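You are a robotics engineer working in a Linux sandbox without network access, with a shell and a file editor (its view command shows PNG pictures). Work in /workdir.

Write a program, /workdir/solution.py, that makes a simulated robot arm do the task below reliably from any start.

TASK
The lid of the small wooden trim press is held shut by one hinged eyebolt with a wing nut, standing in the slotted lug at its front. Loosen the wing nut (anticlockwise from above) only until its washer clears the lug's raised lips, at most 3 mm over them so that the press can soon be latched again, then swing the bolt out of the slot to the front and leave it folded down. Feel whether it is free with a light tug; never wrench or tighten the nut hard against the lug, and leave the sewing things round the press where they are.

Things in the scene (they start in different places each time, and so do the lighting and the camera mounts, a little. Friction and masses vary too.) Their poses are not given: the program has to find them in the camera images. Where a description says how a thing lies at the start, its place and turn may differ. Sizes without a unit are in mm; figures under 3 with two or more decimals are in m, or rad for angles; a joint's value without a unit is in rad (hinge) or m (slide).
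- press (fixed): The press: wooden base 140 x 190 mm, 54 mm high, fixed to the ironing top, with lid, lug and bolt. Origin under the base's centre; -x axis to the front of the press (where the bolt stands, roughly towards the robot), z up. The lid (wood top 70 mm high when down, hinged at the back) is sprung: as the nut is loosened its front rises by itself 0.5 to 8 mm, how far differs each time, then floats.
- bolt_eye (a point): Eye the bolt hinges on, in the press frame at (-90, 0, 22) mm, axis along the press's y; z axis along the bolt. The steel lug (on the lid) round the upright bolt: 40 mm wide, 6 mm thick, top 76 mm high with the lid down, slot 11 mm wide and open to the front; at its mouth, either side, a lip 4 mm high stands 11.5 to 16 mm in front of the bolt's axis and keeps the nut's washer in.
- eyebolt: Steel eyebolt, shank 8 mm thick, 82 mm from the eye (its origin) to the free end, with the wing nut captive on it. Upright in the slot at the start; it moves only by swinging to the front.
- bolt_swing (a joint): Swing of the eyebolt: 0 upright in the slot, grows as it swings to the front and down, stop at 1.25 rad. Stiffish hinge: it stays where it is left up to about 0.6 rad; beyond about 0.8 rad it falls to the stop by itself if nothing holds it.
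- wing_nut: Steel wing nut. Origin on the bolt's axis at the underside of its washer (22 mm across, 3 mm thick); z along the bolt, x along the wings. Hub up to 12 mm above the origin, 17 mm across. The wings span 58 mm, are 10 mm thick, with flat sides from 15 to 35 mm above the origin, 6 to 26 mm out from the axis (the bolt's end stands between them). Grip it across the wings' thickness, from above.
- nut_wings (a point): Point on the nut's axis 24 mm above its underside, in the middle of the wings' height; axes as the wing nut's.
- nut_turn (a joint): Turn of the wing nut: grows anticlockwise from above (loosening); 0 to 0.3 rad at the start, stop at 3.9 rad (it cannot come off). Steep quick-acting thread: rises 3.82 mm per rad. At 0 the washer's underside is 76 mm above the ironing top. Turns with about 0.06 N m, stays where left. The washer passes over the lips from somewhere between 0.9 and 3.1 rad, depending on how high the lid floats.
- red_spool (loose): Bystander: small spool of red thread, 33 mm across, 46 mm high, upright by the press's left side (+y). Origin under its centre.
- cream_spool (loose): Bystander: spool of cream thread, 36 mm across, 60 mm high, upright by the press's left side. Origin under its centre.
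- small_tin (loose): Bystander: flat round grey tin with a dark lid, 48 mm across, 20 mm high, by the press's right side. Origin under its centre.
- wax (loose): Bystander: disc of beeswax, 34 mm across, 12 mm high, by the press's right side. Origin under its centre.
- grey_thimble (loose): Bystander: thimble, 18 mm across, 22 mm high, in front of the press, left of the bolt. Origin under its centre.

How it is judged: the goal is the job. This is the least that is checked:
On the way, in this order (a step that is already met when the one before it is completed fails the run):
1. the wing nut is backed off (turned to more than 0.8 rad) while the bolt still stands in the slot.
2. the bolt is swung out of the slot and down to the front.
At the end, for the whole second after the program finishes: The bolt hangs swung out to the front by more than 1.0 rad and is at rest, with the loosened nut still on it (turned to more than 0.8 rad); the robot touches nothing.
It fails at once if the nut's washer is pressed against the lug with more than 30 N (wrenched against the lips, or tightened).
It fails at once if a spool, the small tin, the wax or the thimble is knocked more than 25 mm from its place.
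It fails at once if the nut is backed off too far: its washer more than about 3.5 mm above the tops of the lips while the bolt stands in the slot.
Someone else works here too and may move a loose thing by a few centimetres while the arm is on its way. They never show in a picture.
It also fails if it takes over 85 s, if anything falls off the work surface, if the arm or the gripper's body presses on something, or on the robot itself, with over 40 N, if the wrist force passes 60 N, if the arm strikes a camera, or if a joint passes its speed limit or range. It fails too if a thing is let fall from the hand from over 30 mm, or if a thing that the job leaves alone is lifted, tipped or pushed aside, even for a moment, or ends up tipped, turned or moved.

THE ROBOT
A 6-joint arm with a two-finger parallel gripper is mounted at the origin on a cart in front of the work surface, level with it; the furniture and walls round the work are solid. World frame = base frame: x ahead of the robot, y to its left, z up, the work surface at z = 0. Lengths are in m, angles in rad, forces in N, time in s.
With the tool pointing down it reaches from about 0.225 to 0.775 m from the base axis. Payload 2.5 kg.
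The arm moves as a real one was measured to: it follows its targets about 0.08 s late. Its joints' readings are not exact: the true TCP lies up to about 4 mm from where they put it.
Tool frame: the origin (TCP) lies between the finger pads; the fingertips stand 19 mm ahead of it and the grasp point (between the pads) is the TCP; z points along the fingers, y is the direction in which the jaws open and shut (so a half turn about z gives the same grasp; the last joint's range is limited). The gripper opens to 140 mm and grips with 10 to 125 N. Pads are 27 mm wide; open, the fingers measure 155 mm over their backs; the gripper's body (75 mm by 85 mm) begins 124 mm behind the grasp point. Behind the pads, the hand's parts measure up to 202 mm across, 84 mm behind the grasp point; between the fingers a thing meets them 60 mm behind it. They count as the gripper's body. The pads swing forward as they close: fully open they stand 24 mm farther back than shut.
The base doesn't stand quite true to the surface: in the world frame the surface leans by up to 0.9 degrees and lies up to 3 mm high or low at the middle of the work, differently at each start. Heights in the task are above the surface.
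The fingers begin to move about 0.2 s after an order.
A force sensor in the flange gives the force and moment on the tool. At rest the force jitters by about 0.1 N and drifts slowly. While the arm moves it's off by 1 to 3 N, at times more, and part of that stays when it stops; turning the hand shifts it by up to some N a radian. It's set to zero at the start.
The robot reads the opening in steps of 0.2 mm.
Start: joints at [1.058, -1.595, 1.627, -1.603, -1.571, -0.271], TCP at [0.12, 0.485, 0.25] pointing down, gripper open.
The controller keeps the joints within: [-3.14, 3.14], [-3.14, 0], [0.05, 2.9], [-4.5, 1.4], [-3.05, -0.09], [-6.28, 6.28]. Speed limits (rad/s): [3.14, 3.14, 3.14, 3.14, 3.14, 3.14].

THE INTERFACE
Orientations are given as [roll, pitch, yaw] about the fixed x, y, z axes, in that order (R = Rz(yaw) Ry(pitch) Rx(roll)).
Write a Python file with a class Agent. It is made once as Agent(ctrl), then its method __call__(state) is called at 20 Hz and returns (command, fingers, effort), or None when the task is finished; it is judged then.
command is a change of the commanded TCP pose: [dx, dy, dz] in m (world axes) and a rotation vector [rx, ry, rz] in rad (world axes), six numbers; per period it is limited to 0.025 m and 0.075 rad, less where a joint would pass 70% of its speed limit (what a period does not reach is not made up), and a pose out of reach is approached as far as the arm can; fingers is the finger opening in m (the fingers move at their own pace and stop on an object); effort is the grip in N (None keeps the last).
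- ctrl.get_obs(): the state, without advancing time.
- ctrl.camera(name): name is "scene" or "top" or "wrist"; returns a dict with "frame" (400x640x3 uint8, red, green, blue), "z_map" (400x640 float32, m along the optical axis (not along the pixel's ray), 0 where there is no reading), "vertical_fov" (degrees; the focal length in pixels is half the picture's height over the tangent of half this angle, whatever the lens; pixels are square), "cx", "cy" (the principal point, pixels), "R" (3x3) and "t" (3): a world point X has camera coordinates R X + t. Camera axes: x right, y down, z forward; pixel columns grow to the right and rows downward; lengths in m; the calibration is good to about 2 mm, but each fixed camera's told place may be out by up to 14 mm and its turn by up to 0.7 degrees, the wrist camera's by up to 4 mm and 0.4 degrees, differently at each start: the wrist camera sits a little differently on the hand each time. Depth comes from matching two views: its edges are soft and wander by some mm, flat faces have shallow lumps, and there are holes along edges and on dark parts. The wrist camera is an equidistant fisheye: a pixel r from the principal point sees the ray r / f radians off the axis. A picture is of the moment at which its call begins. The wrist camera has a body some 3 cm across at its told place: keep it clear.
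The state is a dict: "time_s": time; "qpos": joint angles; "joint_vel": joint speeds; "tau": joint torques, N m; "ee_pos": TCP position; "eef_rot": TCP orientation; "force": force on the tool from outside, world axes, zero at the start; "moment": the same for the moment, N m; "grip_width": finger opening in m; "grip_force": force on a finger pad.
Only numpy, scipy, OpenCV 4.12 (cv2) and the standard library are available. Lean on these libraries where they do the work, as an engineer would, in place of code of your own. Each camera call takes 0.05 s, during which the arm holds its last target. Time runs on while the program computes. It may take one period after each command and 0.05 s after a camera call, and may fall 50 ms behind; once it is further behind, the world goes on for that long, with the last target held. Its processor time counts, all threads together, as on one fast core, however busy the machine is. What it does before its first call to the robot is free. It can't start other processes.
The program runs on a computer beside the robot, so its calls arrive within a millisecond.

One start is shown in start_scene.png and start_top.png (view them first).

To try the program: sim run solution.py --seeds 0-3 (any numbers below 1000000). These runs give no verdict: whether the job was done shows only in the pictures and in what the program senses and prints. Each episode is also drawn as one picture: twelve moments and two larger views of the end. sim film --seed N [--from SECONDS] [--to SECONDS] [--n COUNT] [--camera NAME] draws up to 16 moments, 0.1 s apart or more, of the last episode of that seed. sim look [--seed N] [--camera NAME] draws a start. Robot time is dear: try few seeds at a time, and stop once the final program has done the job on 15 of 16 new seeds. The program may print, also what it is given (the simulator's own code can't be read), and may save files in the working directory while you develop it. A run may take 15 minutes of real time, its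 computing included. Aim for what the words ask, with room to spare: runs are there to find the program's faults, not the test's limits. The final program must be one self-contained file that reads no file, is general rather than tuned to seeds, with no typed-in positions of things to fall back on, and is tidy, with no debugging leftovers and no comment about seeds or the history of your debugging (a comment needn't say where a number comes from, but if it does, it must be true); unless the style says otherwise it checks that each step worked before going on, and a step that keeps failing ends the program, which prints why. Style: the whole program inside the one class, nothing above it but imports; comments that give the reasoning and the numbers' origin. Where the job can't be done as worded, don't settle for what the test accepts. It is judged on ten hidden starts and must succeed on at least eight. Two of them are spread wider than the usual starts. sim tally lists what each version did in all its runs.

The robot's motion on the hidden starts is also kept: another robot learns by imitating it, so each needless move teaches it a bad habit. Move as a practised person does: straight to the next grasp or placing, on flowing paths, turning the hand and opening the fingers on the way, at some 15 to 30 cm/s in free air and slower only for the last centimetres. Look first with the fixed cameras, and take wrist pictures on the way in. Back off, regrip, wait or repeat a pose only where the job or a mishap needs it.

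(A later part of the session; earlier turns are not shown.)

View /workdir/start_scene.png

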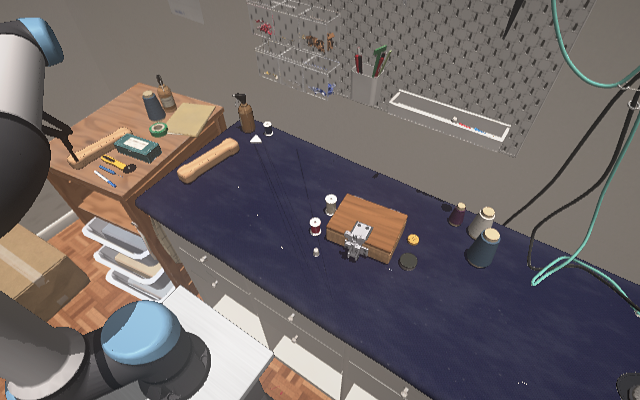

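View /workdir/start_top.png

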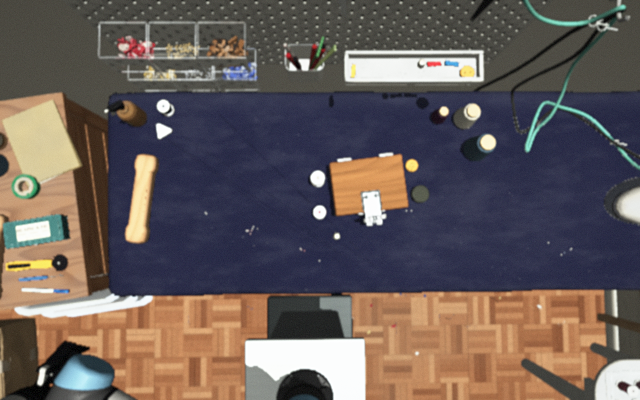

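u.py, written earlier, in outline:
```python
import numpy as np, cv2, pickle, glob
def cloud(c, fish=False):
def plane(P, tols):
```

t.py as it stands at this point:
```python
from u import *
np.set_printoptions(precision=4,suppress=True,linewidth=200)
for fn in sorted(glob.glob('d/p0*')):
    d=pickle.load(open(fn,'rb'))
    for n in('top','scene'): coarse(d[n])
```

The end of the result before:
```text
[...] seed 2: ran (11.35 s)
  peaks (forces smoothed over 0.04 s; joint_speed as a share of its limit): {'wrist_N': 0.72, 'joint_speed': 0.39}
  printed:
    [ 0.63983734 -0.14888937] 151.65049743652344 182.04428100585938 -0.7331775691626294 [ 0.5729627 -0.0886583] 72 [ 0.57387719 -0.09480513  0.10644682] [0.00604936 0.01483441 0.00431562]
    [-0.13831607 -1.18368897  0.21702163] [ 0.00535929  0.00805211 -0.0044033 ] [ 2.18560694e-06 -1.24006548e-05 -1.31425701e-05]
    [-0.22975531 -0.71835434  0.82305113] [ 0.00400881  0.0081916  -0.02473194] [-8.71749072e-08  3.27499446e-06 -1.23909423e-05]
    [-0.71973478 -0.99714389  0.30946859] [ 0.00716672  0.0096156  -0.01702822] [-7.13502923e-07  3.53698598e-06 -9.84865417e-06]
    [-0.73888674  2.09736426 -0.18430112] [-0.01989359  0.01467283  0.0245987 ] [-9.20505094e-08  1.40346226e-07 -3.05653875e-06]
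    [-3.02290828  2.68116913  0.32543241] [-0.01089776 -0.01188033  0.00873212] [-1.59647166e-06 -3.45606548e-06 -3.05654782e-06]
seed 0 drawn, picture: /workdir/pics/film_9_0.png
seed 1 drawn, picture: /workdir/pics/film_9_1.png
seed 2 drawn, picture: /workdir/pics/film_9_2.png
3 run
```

```bash
cd /workdir; cat > v1.py <<'E'
from u import *
rows=[]
for fn in sorted(glob.glob('d/p1*')):
    e,a,out=pickle.load(open(fn,'rb')); r=[];r2=[]
    for c,c2,st in [out[i] for i in (0,2,3,4)]:
        P,ok=cloud(c,True); hm=cv2.applyColorMap(np.clip((P[...,2]-.05)/.07*255,0,255).astype('u1'),cv2.COLORMAP_TURBO); hm[~ok]=0
        r.append(c['frame'][70:,80:560,::-1]); r2.append(hm[70:,80:560])
    rows+= [np.hstack(r),np.hstack(r2)]
cv2.imwrite('a.png',np.vstack(rows))
cv2.imwrite('b.png',np.vstack([np.hstack([cv2.resize(out[i][0]['frame'][150:290,240:400,::-1],None,fx=5,fy=5,interpolation=cv2.INTER_CUBIC) for i in j]) for j in((0,2),(3,4))]))
E
python3 v1.py
```

View /workdir/a.png

View /workdir/b.png

View /workdir/pics/film_9_1.png

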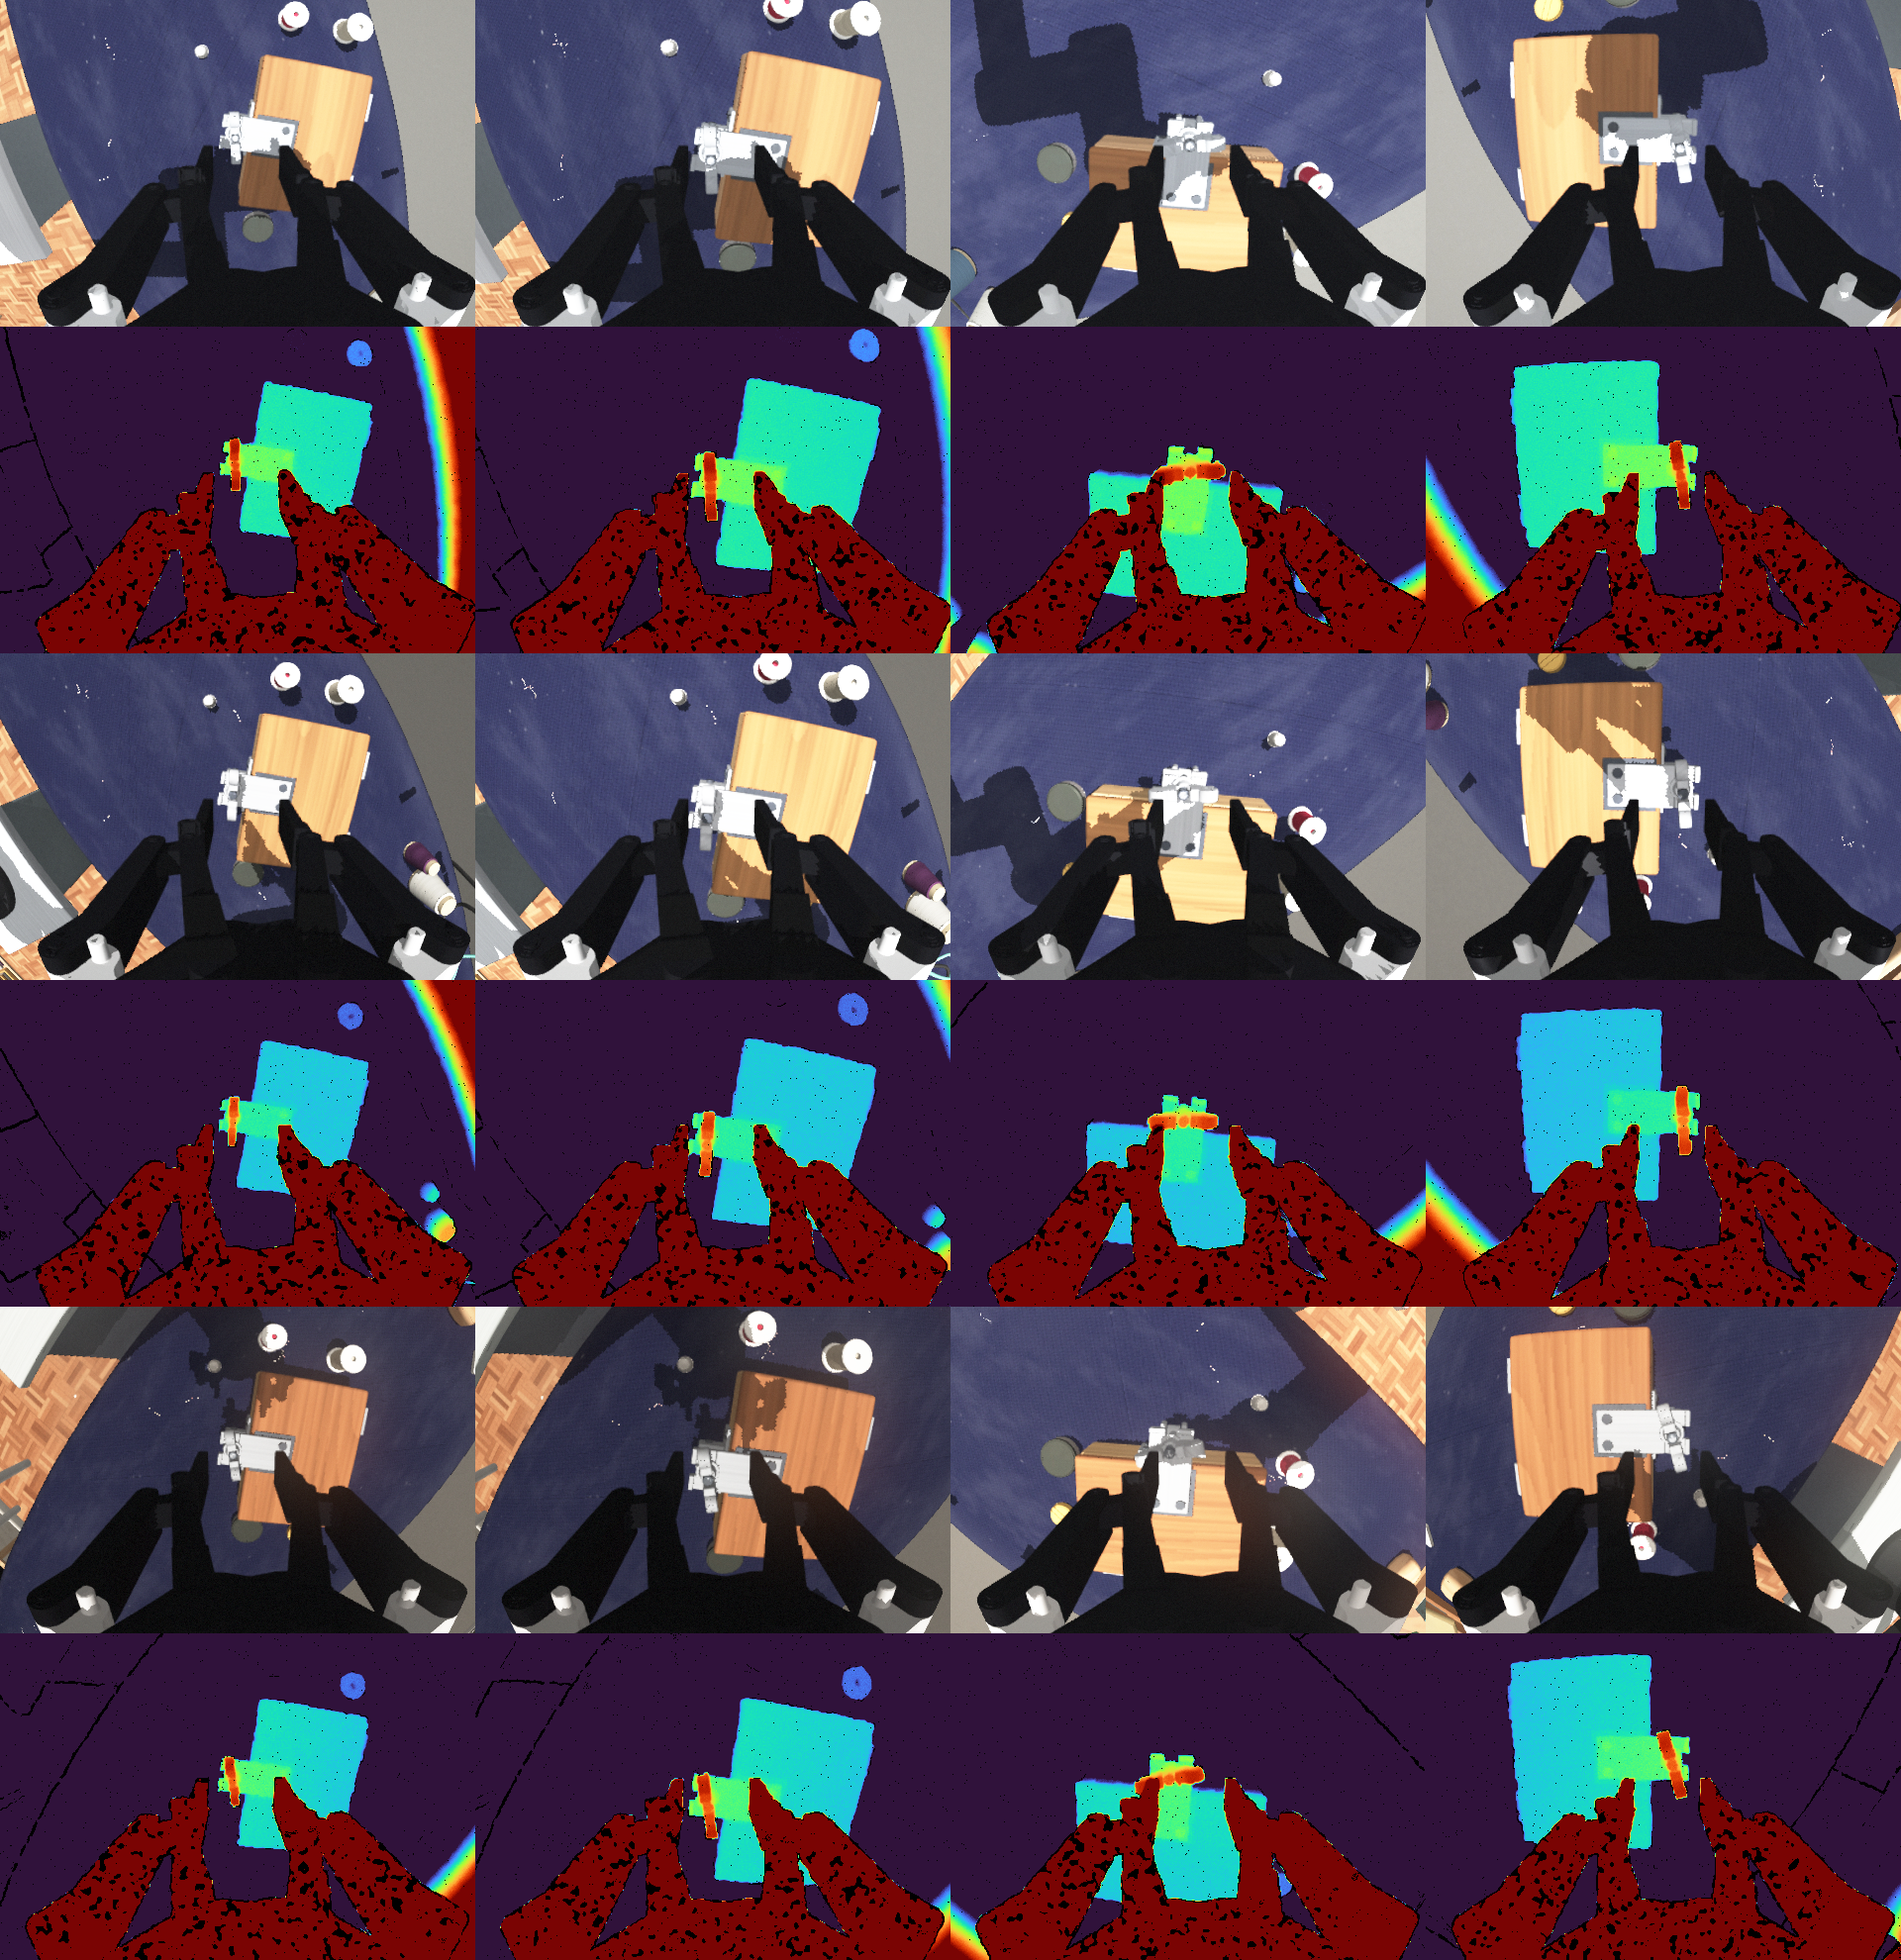

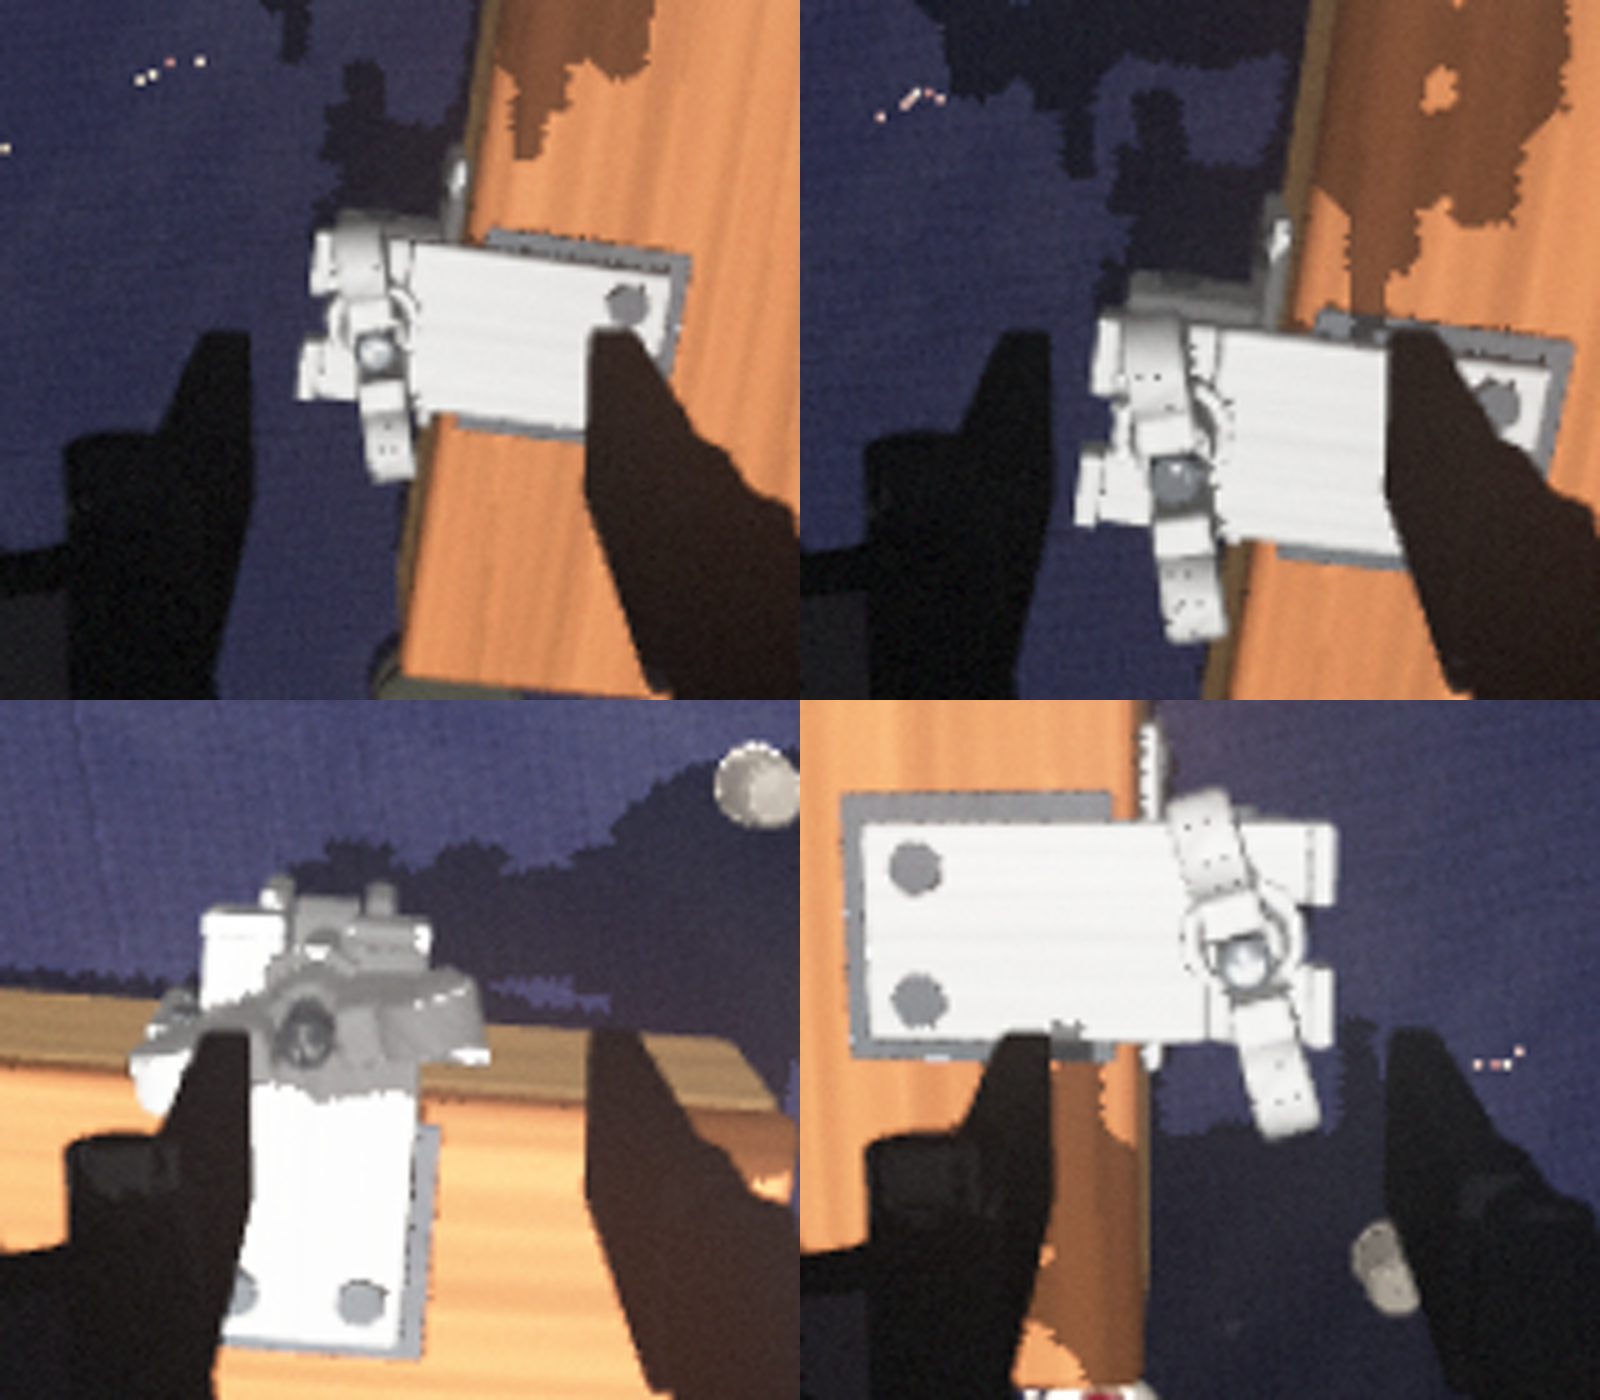

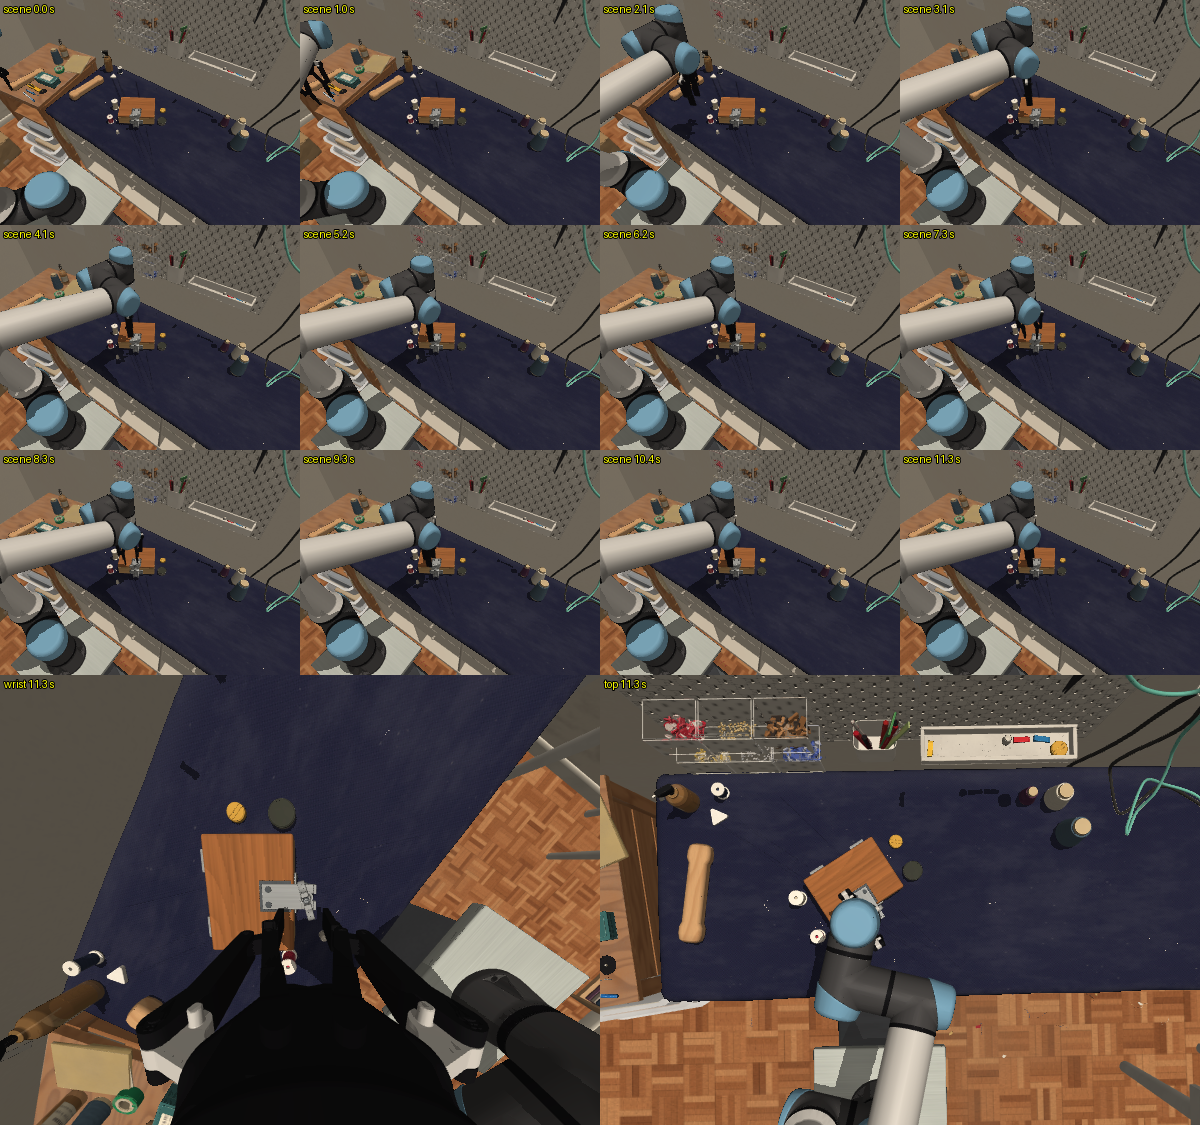

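```bash
cd /workdir; cat > t.py <<'E'
from u import *
from scipy.spatial.transform import Rotation as Ro
np.set_printoptions(precision=2,suppress=True,linewidth=200)
ims=[]
for fn in sorted(glob.glob('d/p1*')):
    e,a,out=pickle.load(open(fn,'rb')); print(fn); r=[]
    for c1,c2,st in out:
      for c in (c1,c2):
        PP,ok=cloud(c,True); P=PP[ok]
        Rt=Ro.from_euler('xyz',st['eef_rot']).as_matrix()
        T=(P-st['ee_pos'])@Rt
        near=np.hypot(*(P[:,:2]-e).T)
        pl=plane(P[(near<.17)&(abs(P[:,2])<.02)],(.01,.004,.002))
        h=P[:,2]-P[:,:2]@pl[:2]-pl[2]
        k=(near<.05)&(h>.1)&(T[:,2]>.023); W=P[k]
        ctr,(w1,w2),ang=cv2.minAreaRect((W[:,:2]*1000).astype('f4'))
        v=np.linalg.svd(W[:,:2]-W[:,:2].mean(0),full_matrices=0)[2][0]
        wa=(np.arctan2(v[1],v[0])-a)%np.pi-np.pi/2+a
        Q=(P[:,:2]-np.array(ctr)/1000)@np.array([[np.cos(a),-np.sin(a)],[np.sin(a),np.cos(a)]])
        L=(abs(h-.07)<.003)&(Q[:,0]>0)&(Q[:,0]<.18)&(abs(Q[:,1])<.11)&(abs(Q[:,1])>.03)
        c2_,(l1,l2),la=cv2.minAreaRect((P[L,:2]*1000).astype('f4')); la=(np.radians(la)-a+np.pi/4)%(np.pi/2)-np.pi/4+a
        F=L&(Q[:,0]>.03)&(Q[:,0]<.07)&(abs(Q[:,1])<.085)
        G=(Q[:,0]>.015)&(Q[:,0]<.05)&(abs(Q[:,1])<.014)&(abs(h-.076)<.005)
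        print('tab',pl*1e3,'z %.1f'%(1e3*(pl@np.r_[e,1])),'ctr',np.array(ctr),W.mean(0)[:2]*1e3,'%.1f %.1f wa %.3f top %.1f | lid %.0f %.0f a %.3f h %.2f sd %.2f lug %.2f'%(w1,w2,wa,np.percentile(h[k],90)*1e3,l1,l2,la,h[F].mean()*1e3,h[F].std()*1e3,np.median(h[G])*1e3), np.array(c2_)-90*np.array([np.cos(la),np.sin(la)]))
      H=PP[...,2]-PP[...,:2]@pl[:2]-pl[2]; H=np.where(H>.04,H-.07,H)
      r.append(cv2.applyColorMap(np.clip((H+.003)/.006*255,0,255).astype('u1'),cv2.COLORMAP_TURBO)[:,130:510])
    ims.append(np.hstack(r))
    for sg in(1,-1):
        k=(T[:,2]<.022)&(T[:,2]>-.015)&(sg*T[:,1]>0)&(abs(T[:,1])<.05)&(abs(T[:,0])<.03)
        print(st['grip_width'],np.percentile(T[k],[2,10,50,90,98],axis=0).T*1e3)
cv2.imwrite('a.png',np.vstack(ims))
E
python3 t.py
```

View /workdir/a.png

```text
d/p1_-0.465.pkl
tab [-9.06  0.89  9.25] z 3.9 ctr [586.98 -31.19] [579.81 -21.69] 57.0 84.4 wa -0.262 top 112.5 | lid 188 145 a -0.484 h 70.61 sd 0.73 lug 76.88 [574.96 -20.43]
tab [-9.04  1.19  9.23] z 3.9 ctr [584.29 -28.23] [581.   -23.03] 80.8 62.7 wa -0.378 top 168.8 | lid 188 139 a -0.470 h 70.66 sd 0.74 lug 76.91 [577.12 -23.03]
tab [-8.95  1.    9.26] z 4.0 ctr [589.17 -32.35] [581.4  -21.47] 56.2 76.2 wa -0.334 top 112.3 | lid 189 140 a -0.472 h 70.63 sd 0.72 lug 77.04 [577.76 -23.06]
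tab [-9.23  1.12  9.42] z 4.0 ctr [588.17 -29.68] [581.37 -21.48] 52.8 77.8 wa -0.201 top 112.1 | lid 188 140 a -0.470 h 70.68 sd 0.70 lug 76.94 [577.7  -22.82]
tab [-9.17  1.    9.45] z 4.0 ctr [592.68 -28.87] [580.59 -21.03] 62.4 72.2 wa -0.251 top 111.6 | lid 188 140 a -0.473 h 70.66 sd 0.69 lug 77.03 [578.12 -22.53]
tab [-9.09  0.95  9.4 ] z 4.0 ctr [587.23 -30.31] [580.6  -21.01] 56.0 79.8 wa -0.234 top 111.7 | lid 189 140 a -0.472 h 70.65 sd 0.68 lug 76.88 [578.08 -22.51]
tab [-3.81 -2.17  6.21] z 4.0 ctr [594.33 -20.52] [581.45 -16.95] 75.9 45.3 wa -0.306 top 111.7 | lid 195 143 a -0.461 h 70.72 sd 0.71 lug 76.90 [582.16 -17.05]
tab [-3.78 -2.36  6.2 ] z 4.0 ctr [595.9  -18.32] [581.72 -16.05] 87.6 40.2 wa -0.308 top 111.7 | lid 206 176 a -0.468 h 70.77 sd 0.67 lug 76.75 [596.93 -19.9 ]
tab [0.21 2.84 3.95] z 4.0 ctr [591.18 -11.23] [577.82 -19.56] 76.3 59.8 wa -0.266 top 111.7 | lid 205 148 a -0.464 h 70.83 sd 0.77 lug 76.75 [576.71  -8.35]
tab [0.21 2.82 3.96] z 4.0 ctr [592.95 -12.32] [579.85 -19.46] 79.7 57.0 wa -0.427 top 111.7 | lid 213 148 a -0.500 h 70.74 sd 0.77 lug 76.78 [581.12  -3.58]
0.04991 [[-17.84 -10.33   3.34  11.23  11.51]
 [ 26.37  26.5   27.14  32.12  39.88]
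 [-14.38 -12.68  -3.44  10.76  18.2 ]]
0.04991 [[-16.04  -7.34   9.5   11.13  11.42]
 [-34.   -30.91 -24.49 -23.38 -23.15]
 [-14.39 -13.67  -2.23   9.53  19.72]]
d/p1_-0.733.pkl
tab [ 0.68  1.45 -1.18] z -0.9 ctr [ 567.32 -108.57] [563.53 -99.22] 54.7 86.3 wa -1.684 top 173.2 | lid 189 160 a -0.746 h 70.36 sd 0.76 lug 76.42 [ 565.4  -107.28]
tab [ 0.85  1.17 -1.26] z -0.9 ctr [ 570.74 -106.19] [562.82 -99.49] 54.1 86.6 wa -0.733 top 163.1 | lid 189 140 a -0.746 h 70.29 sd 0.76 lug 76.44 [ 558.8  -100.04]
tab [ 0.7   1.41 -1.19] z -0.9 ctr [ 574.52 -108.06] [562.02 -99.36] 56.1 77.3 wa -0.663 top 112.0 | lid 190 139 a -0.750 h 70.31 sd 0.72 lug 76.39 [ 557.77 -100.02]
tab [ 0.77  1.51 -1.22] z -0.9 ctr [ 570.9  -106.01] [561.34 -98.7 ] 55.7 69.1 wa -0.650 top 111.7 | lid 197 140 a -0.749 h 70.34 sd 0.73 lug 76.46 [ 555.69 -102.76]
tab [ 0.49  1.46 -1.06] z -0.9 ctr [ 570.86 -104.15] [561.54 -98.45] 55.3 88.3 wa -0.652 top 111.4 | lid 195 139 a -0.754 h 70.35 sd 0.70 lug 76.52 [ 555.92 -100.57]
tab [ 0.73  1.48 -1.19] z -0.9 ctr [ 575.32 -107.33] [562.02 -97.98] 56.1 79.1 wa -0.703 top 111.6 | lid 188 140 a -0.750 h 70.31 sd 0.68 lug 76.42 [558.14 -98.17]
tab [ 1.24  7.82 -0.9 ] z -0.9 ctr [586.2  -99.82] [563.66 -95.45] 80.9 52.3 wa -0.697 top 111.5 | lid 213 138 a -0.699 h 70.31 sd 0.72 lug 76.24 [566.22 -86.01]
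tab [ 1.26  7.75 -0.91] z -0.9 ctr [587.32 -99.47] [563.29 -95.88] 86.1 53.4 wa -0.663 top 111.5 | lid 212 140 a -0.655 h 70.35 sd 0.76 lug 76.15 [560.69 -88.07]
tab [-5.03  8.81  2.75] z -1.0 ctr [580.37 -85.53] [560.1  -94.41] 69.1 77.1 wa -0.660 top 111.5 | lid 215 144 a -0.746 h 70.49 sd 0.83 lug 76.23 [569.22 -77.54]
tab [-4.92  8.94  2.71] z -1.0 ctr [581.58 -84.07] [560.73 -95.38] 72.3 79.2 wa -0.747 top 111.5 | lid 211 146 a -0.737 h 70.52 sd 0.81 lug 76.25 [568.19 -77.43]
0.04991 [[-17.15 -10.91   3.38  10.58  10.91]
 [ 25.79  26.04  26.91  33.05  39.52]
 [-14.72 -13.46  -4.53  12.49  19.92]]
0.04991 [[-21.17 -10.81   8.25  10.62  11.02]
 [-34.49 -30.32 -24.55 -23.4  -23.27]
 [-14.51 -12.71  -0.92  13.97  19.38]]
d/p1_0.550.pkl
tab [-13.78  -8.8    8.72] z 2.2 ctr [475.93   7.76] [465.37   3.56] 86.3 54.7 wa 0.904 top 147.2 | lid 139 186 a 0.560 h 70.53 sd 0.76 lug 76.94 [464.59  -0.88]
tab [-14.03  -8.74   8.82] z 2.2 ctr [465.96  13.99] [464.     2.93] 77.2 61.6 wa 0.886 top 158.1 | lid 143 187 a 0.544 h 70.63 sd 0.79 lug 76.47 [460.97  -1.67]
tab [-13.63  -8.77   8.56] z 2.1 ctr [475.12   9.96] [465.26   4.88] 86.6 55.2 wa 0.811 top 112.3 | lid 143 188 a 0.542 h 70.54 sd 0.70 lug 76.88 [461.24  -1.03]
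tab [-13.84  -8.9    8.66] z 2.1 ctr [475.36   8.41] [464.04   2.88] 86.8 57.3 wa 0.894 top 112.2 | lid 143 188 a 0.546 h 70.58 sd 0.72 lug 76.90 [461.65  -1.37]
tab [-13.74  -8.85   8.58] z 2.1 ctr [466.58  14.75] [464.47   3.6 ] 74.6 63.6 wa 0.871 top 111.8 | lid 144 188 a 0.550 h 70.58 sd 0.72 lug 76.39 [461.45  -1.79]
tab [-13.81  -8.73   8.6 ] z 2.1 ctr [477.15   9.82] [465.23   3.85] 74.5 58.9 wa 0.791 top 111.8 | lid 139 192 a 0.559 h 70.54 sd 0.71 lug 76.87 [465.7   -2.52]
tab [-13.33  -4.54   8.36] z 2.1 ctr [472.11  23.27] [465.56   5.07] 48.7 87.2 wa 0.820 top 111.7 | lid 150 213 a 0.631 h 70.54 sd 0.70 lug 76.40 [461.94   7.78]
tab [-13.38  -4.59   8.38] z 2.1 ctr [469.39  25.07] [465.5    4.92] 46.2 93.7 wa 0.776 top 111.6 | lid 139 220 a 0.580 h 70.67 sd 0.70 lug 76.23 [456.85  15.01]
tab [-17.88  -3.88  10.4 ] z 2.1 ctr [459.92  31.16] [469.24   5.92] 76.9 81.8 wa 0.724 top 111.8 | lid 147 208 a 0.562 h 70.79 sd 0.82 lug 75.77 [452.64  17.66]
tab [-17.82  -4.08  10.38] z 2.1 ctr [469.43  27.73] [469.02   5.23] 75.3 61.6 wa 0.782 top 111.7 | lid 144 208 a 0.551 h 70.69 sd 0.77 lug 76.66 [458.06  13.36]
0.04991 [[-16.72  -8.74   5.59  12.09  12.38]
 [ 22.41  22.63  23.62  28.86  40.77]
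 [-14.33 -11.92  -2.17  15.33  20.82]]
0.04991 [[-15.74  -7.33   8.95  11.73  11.9 ]
 [-39.03 -33.77 -27.92 -27.03 -26.75]
 [-14.67 -13.74  -3.2   12.06  19.9 ]]
```

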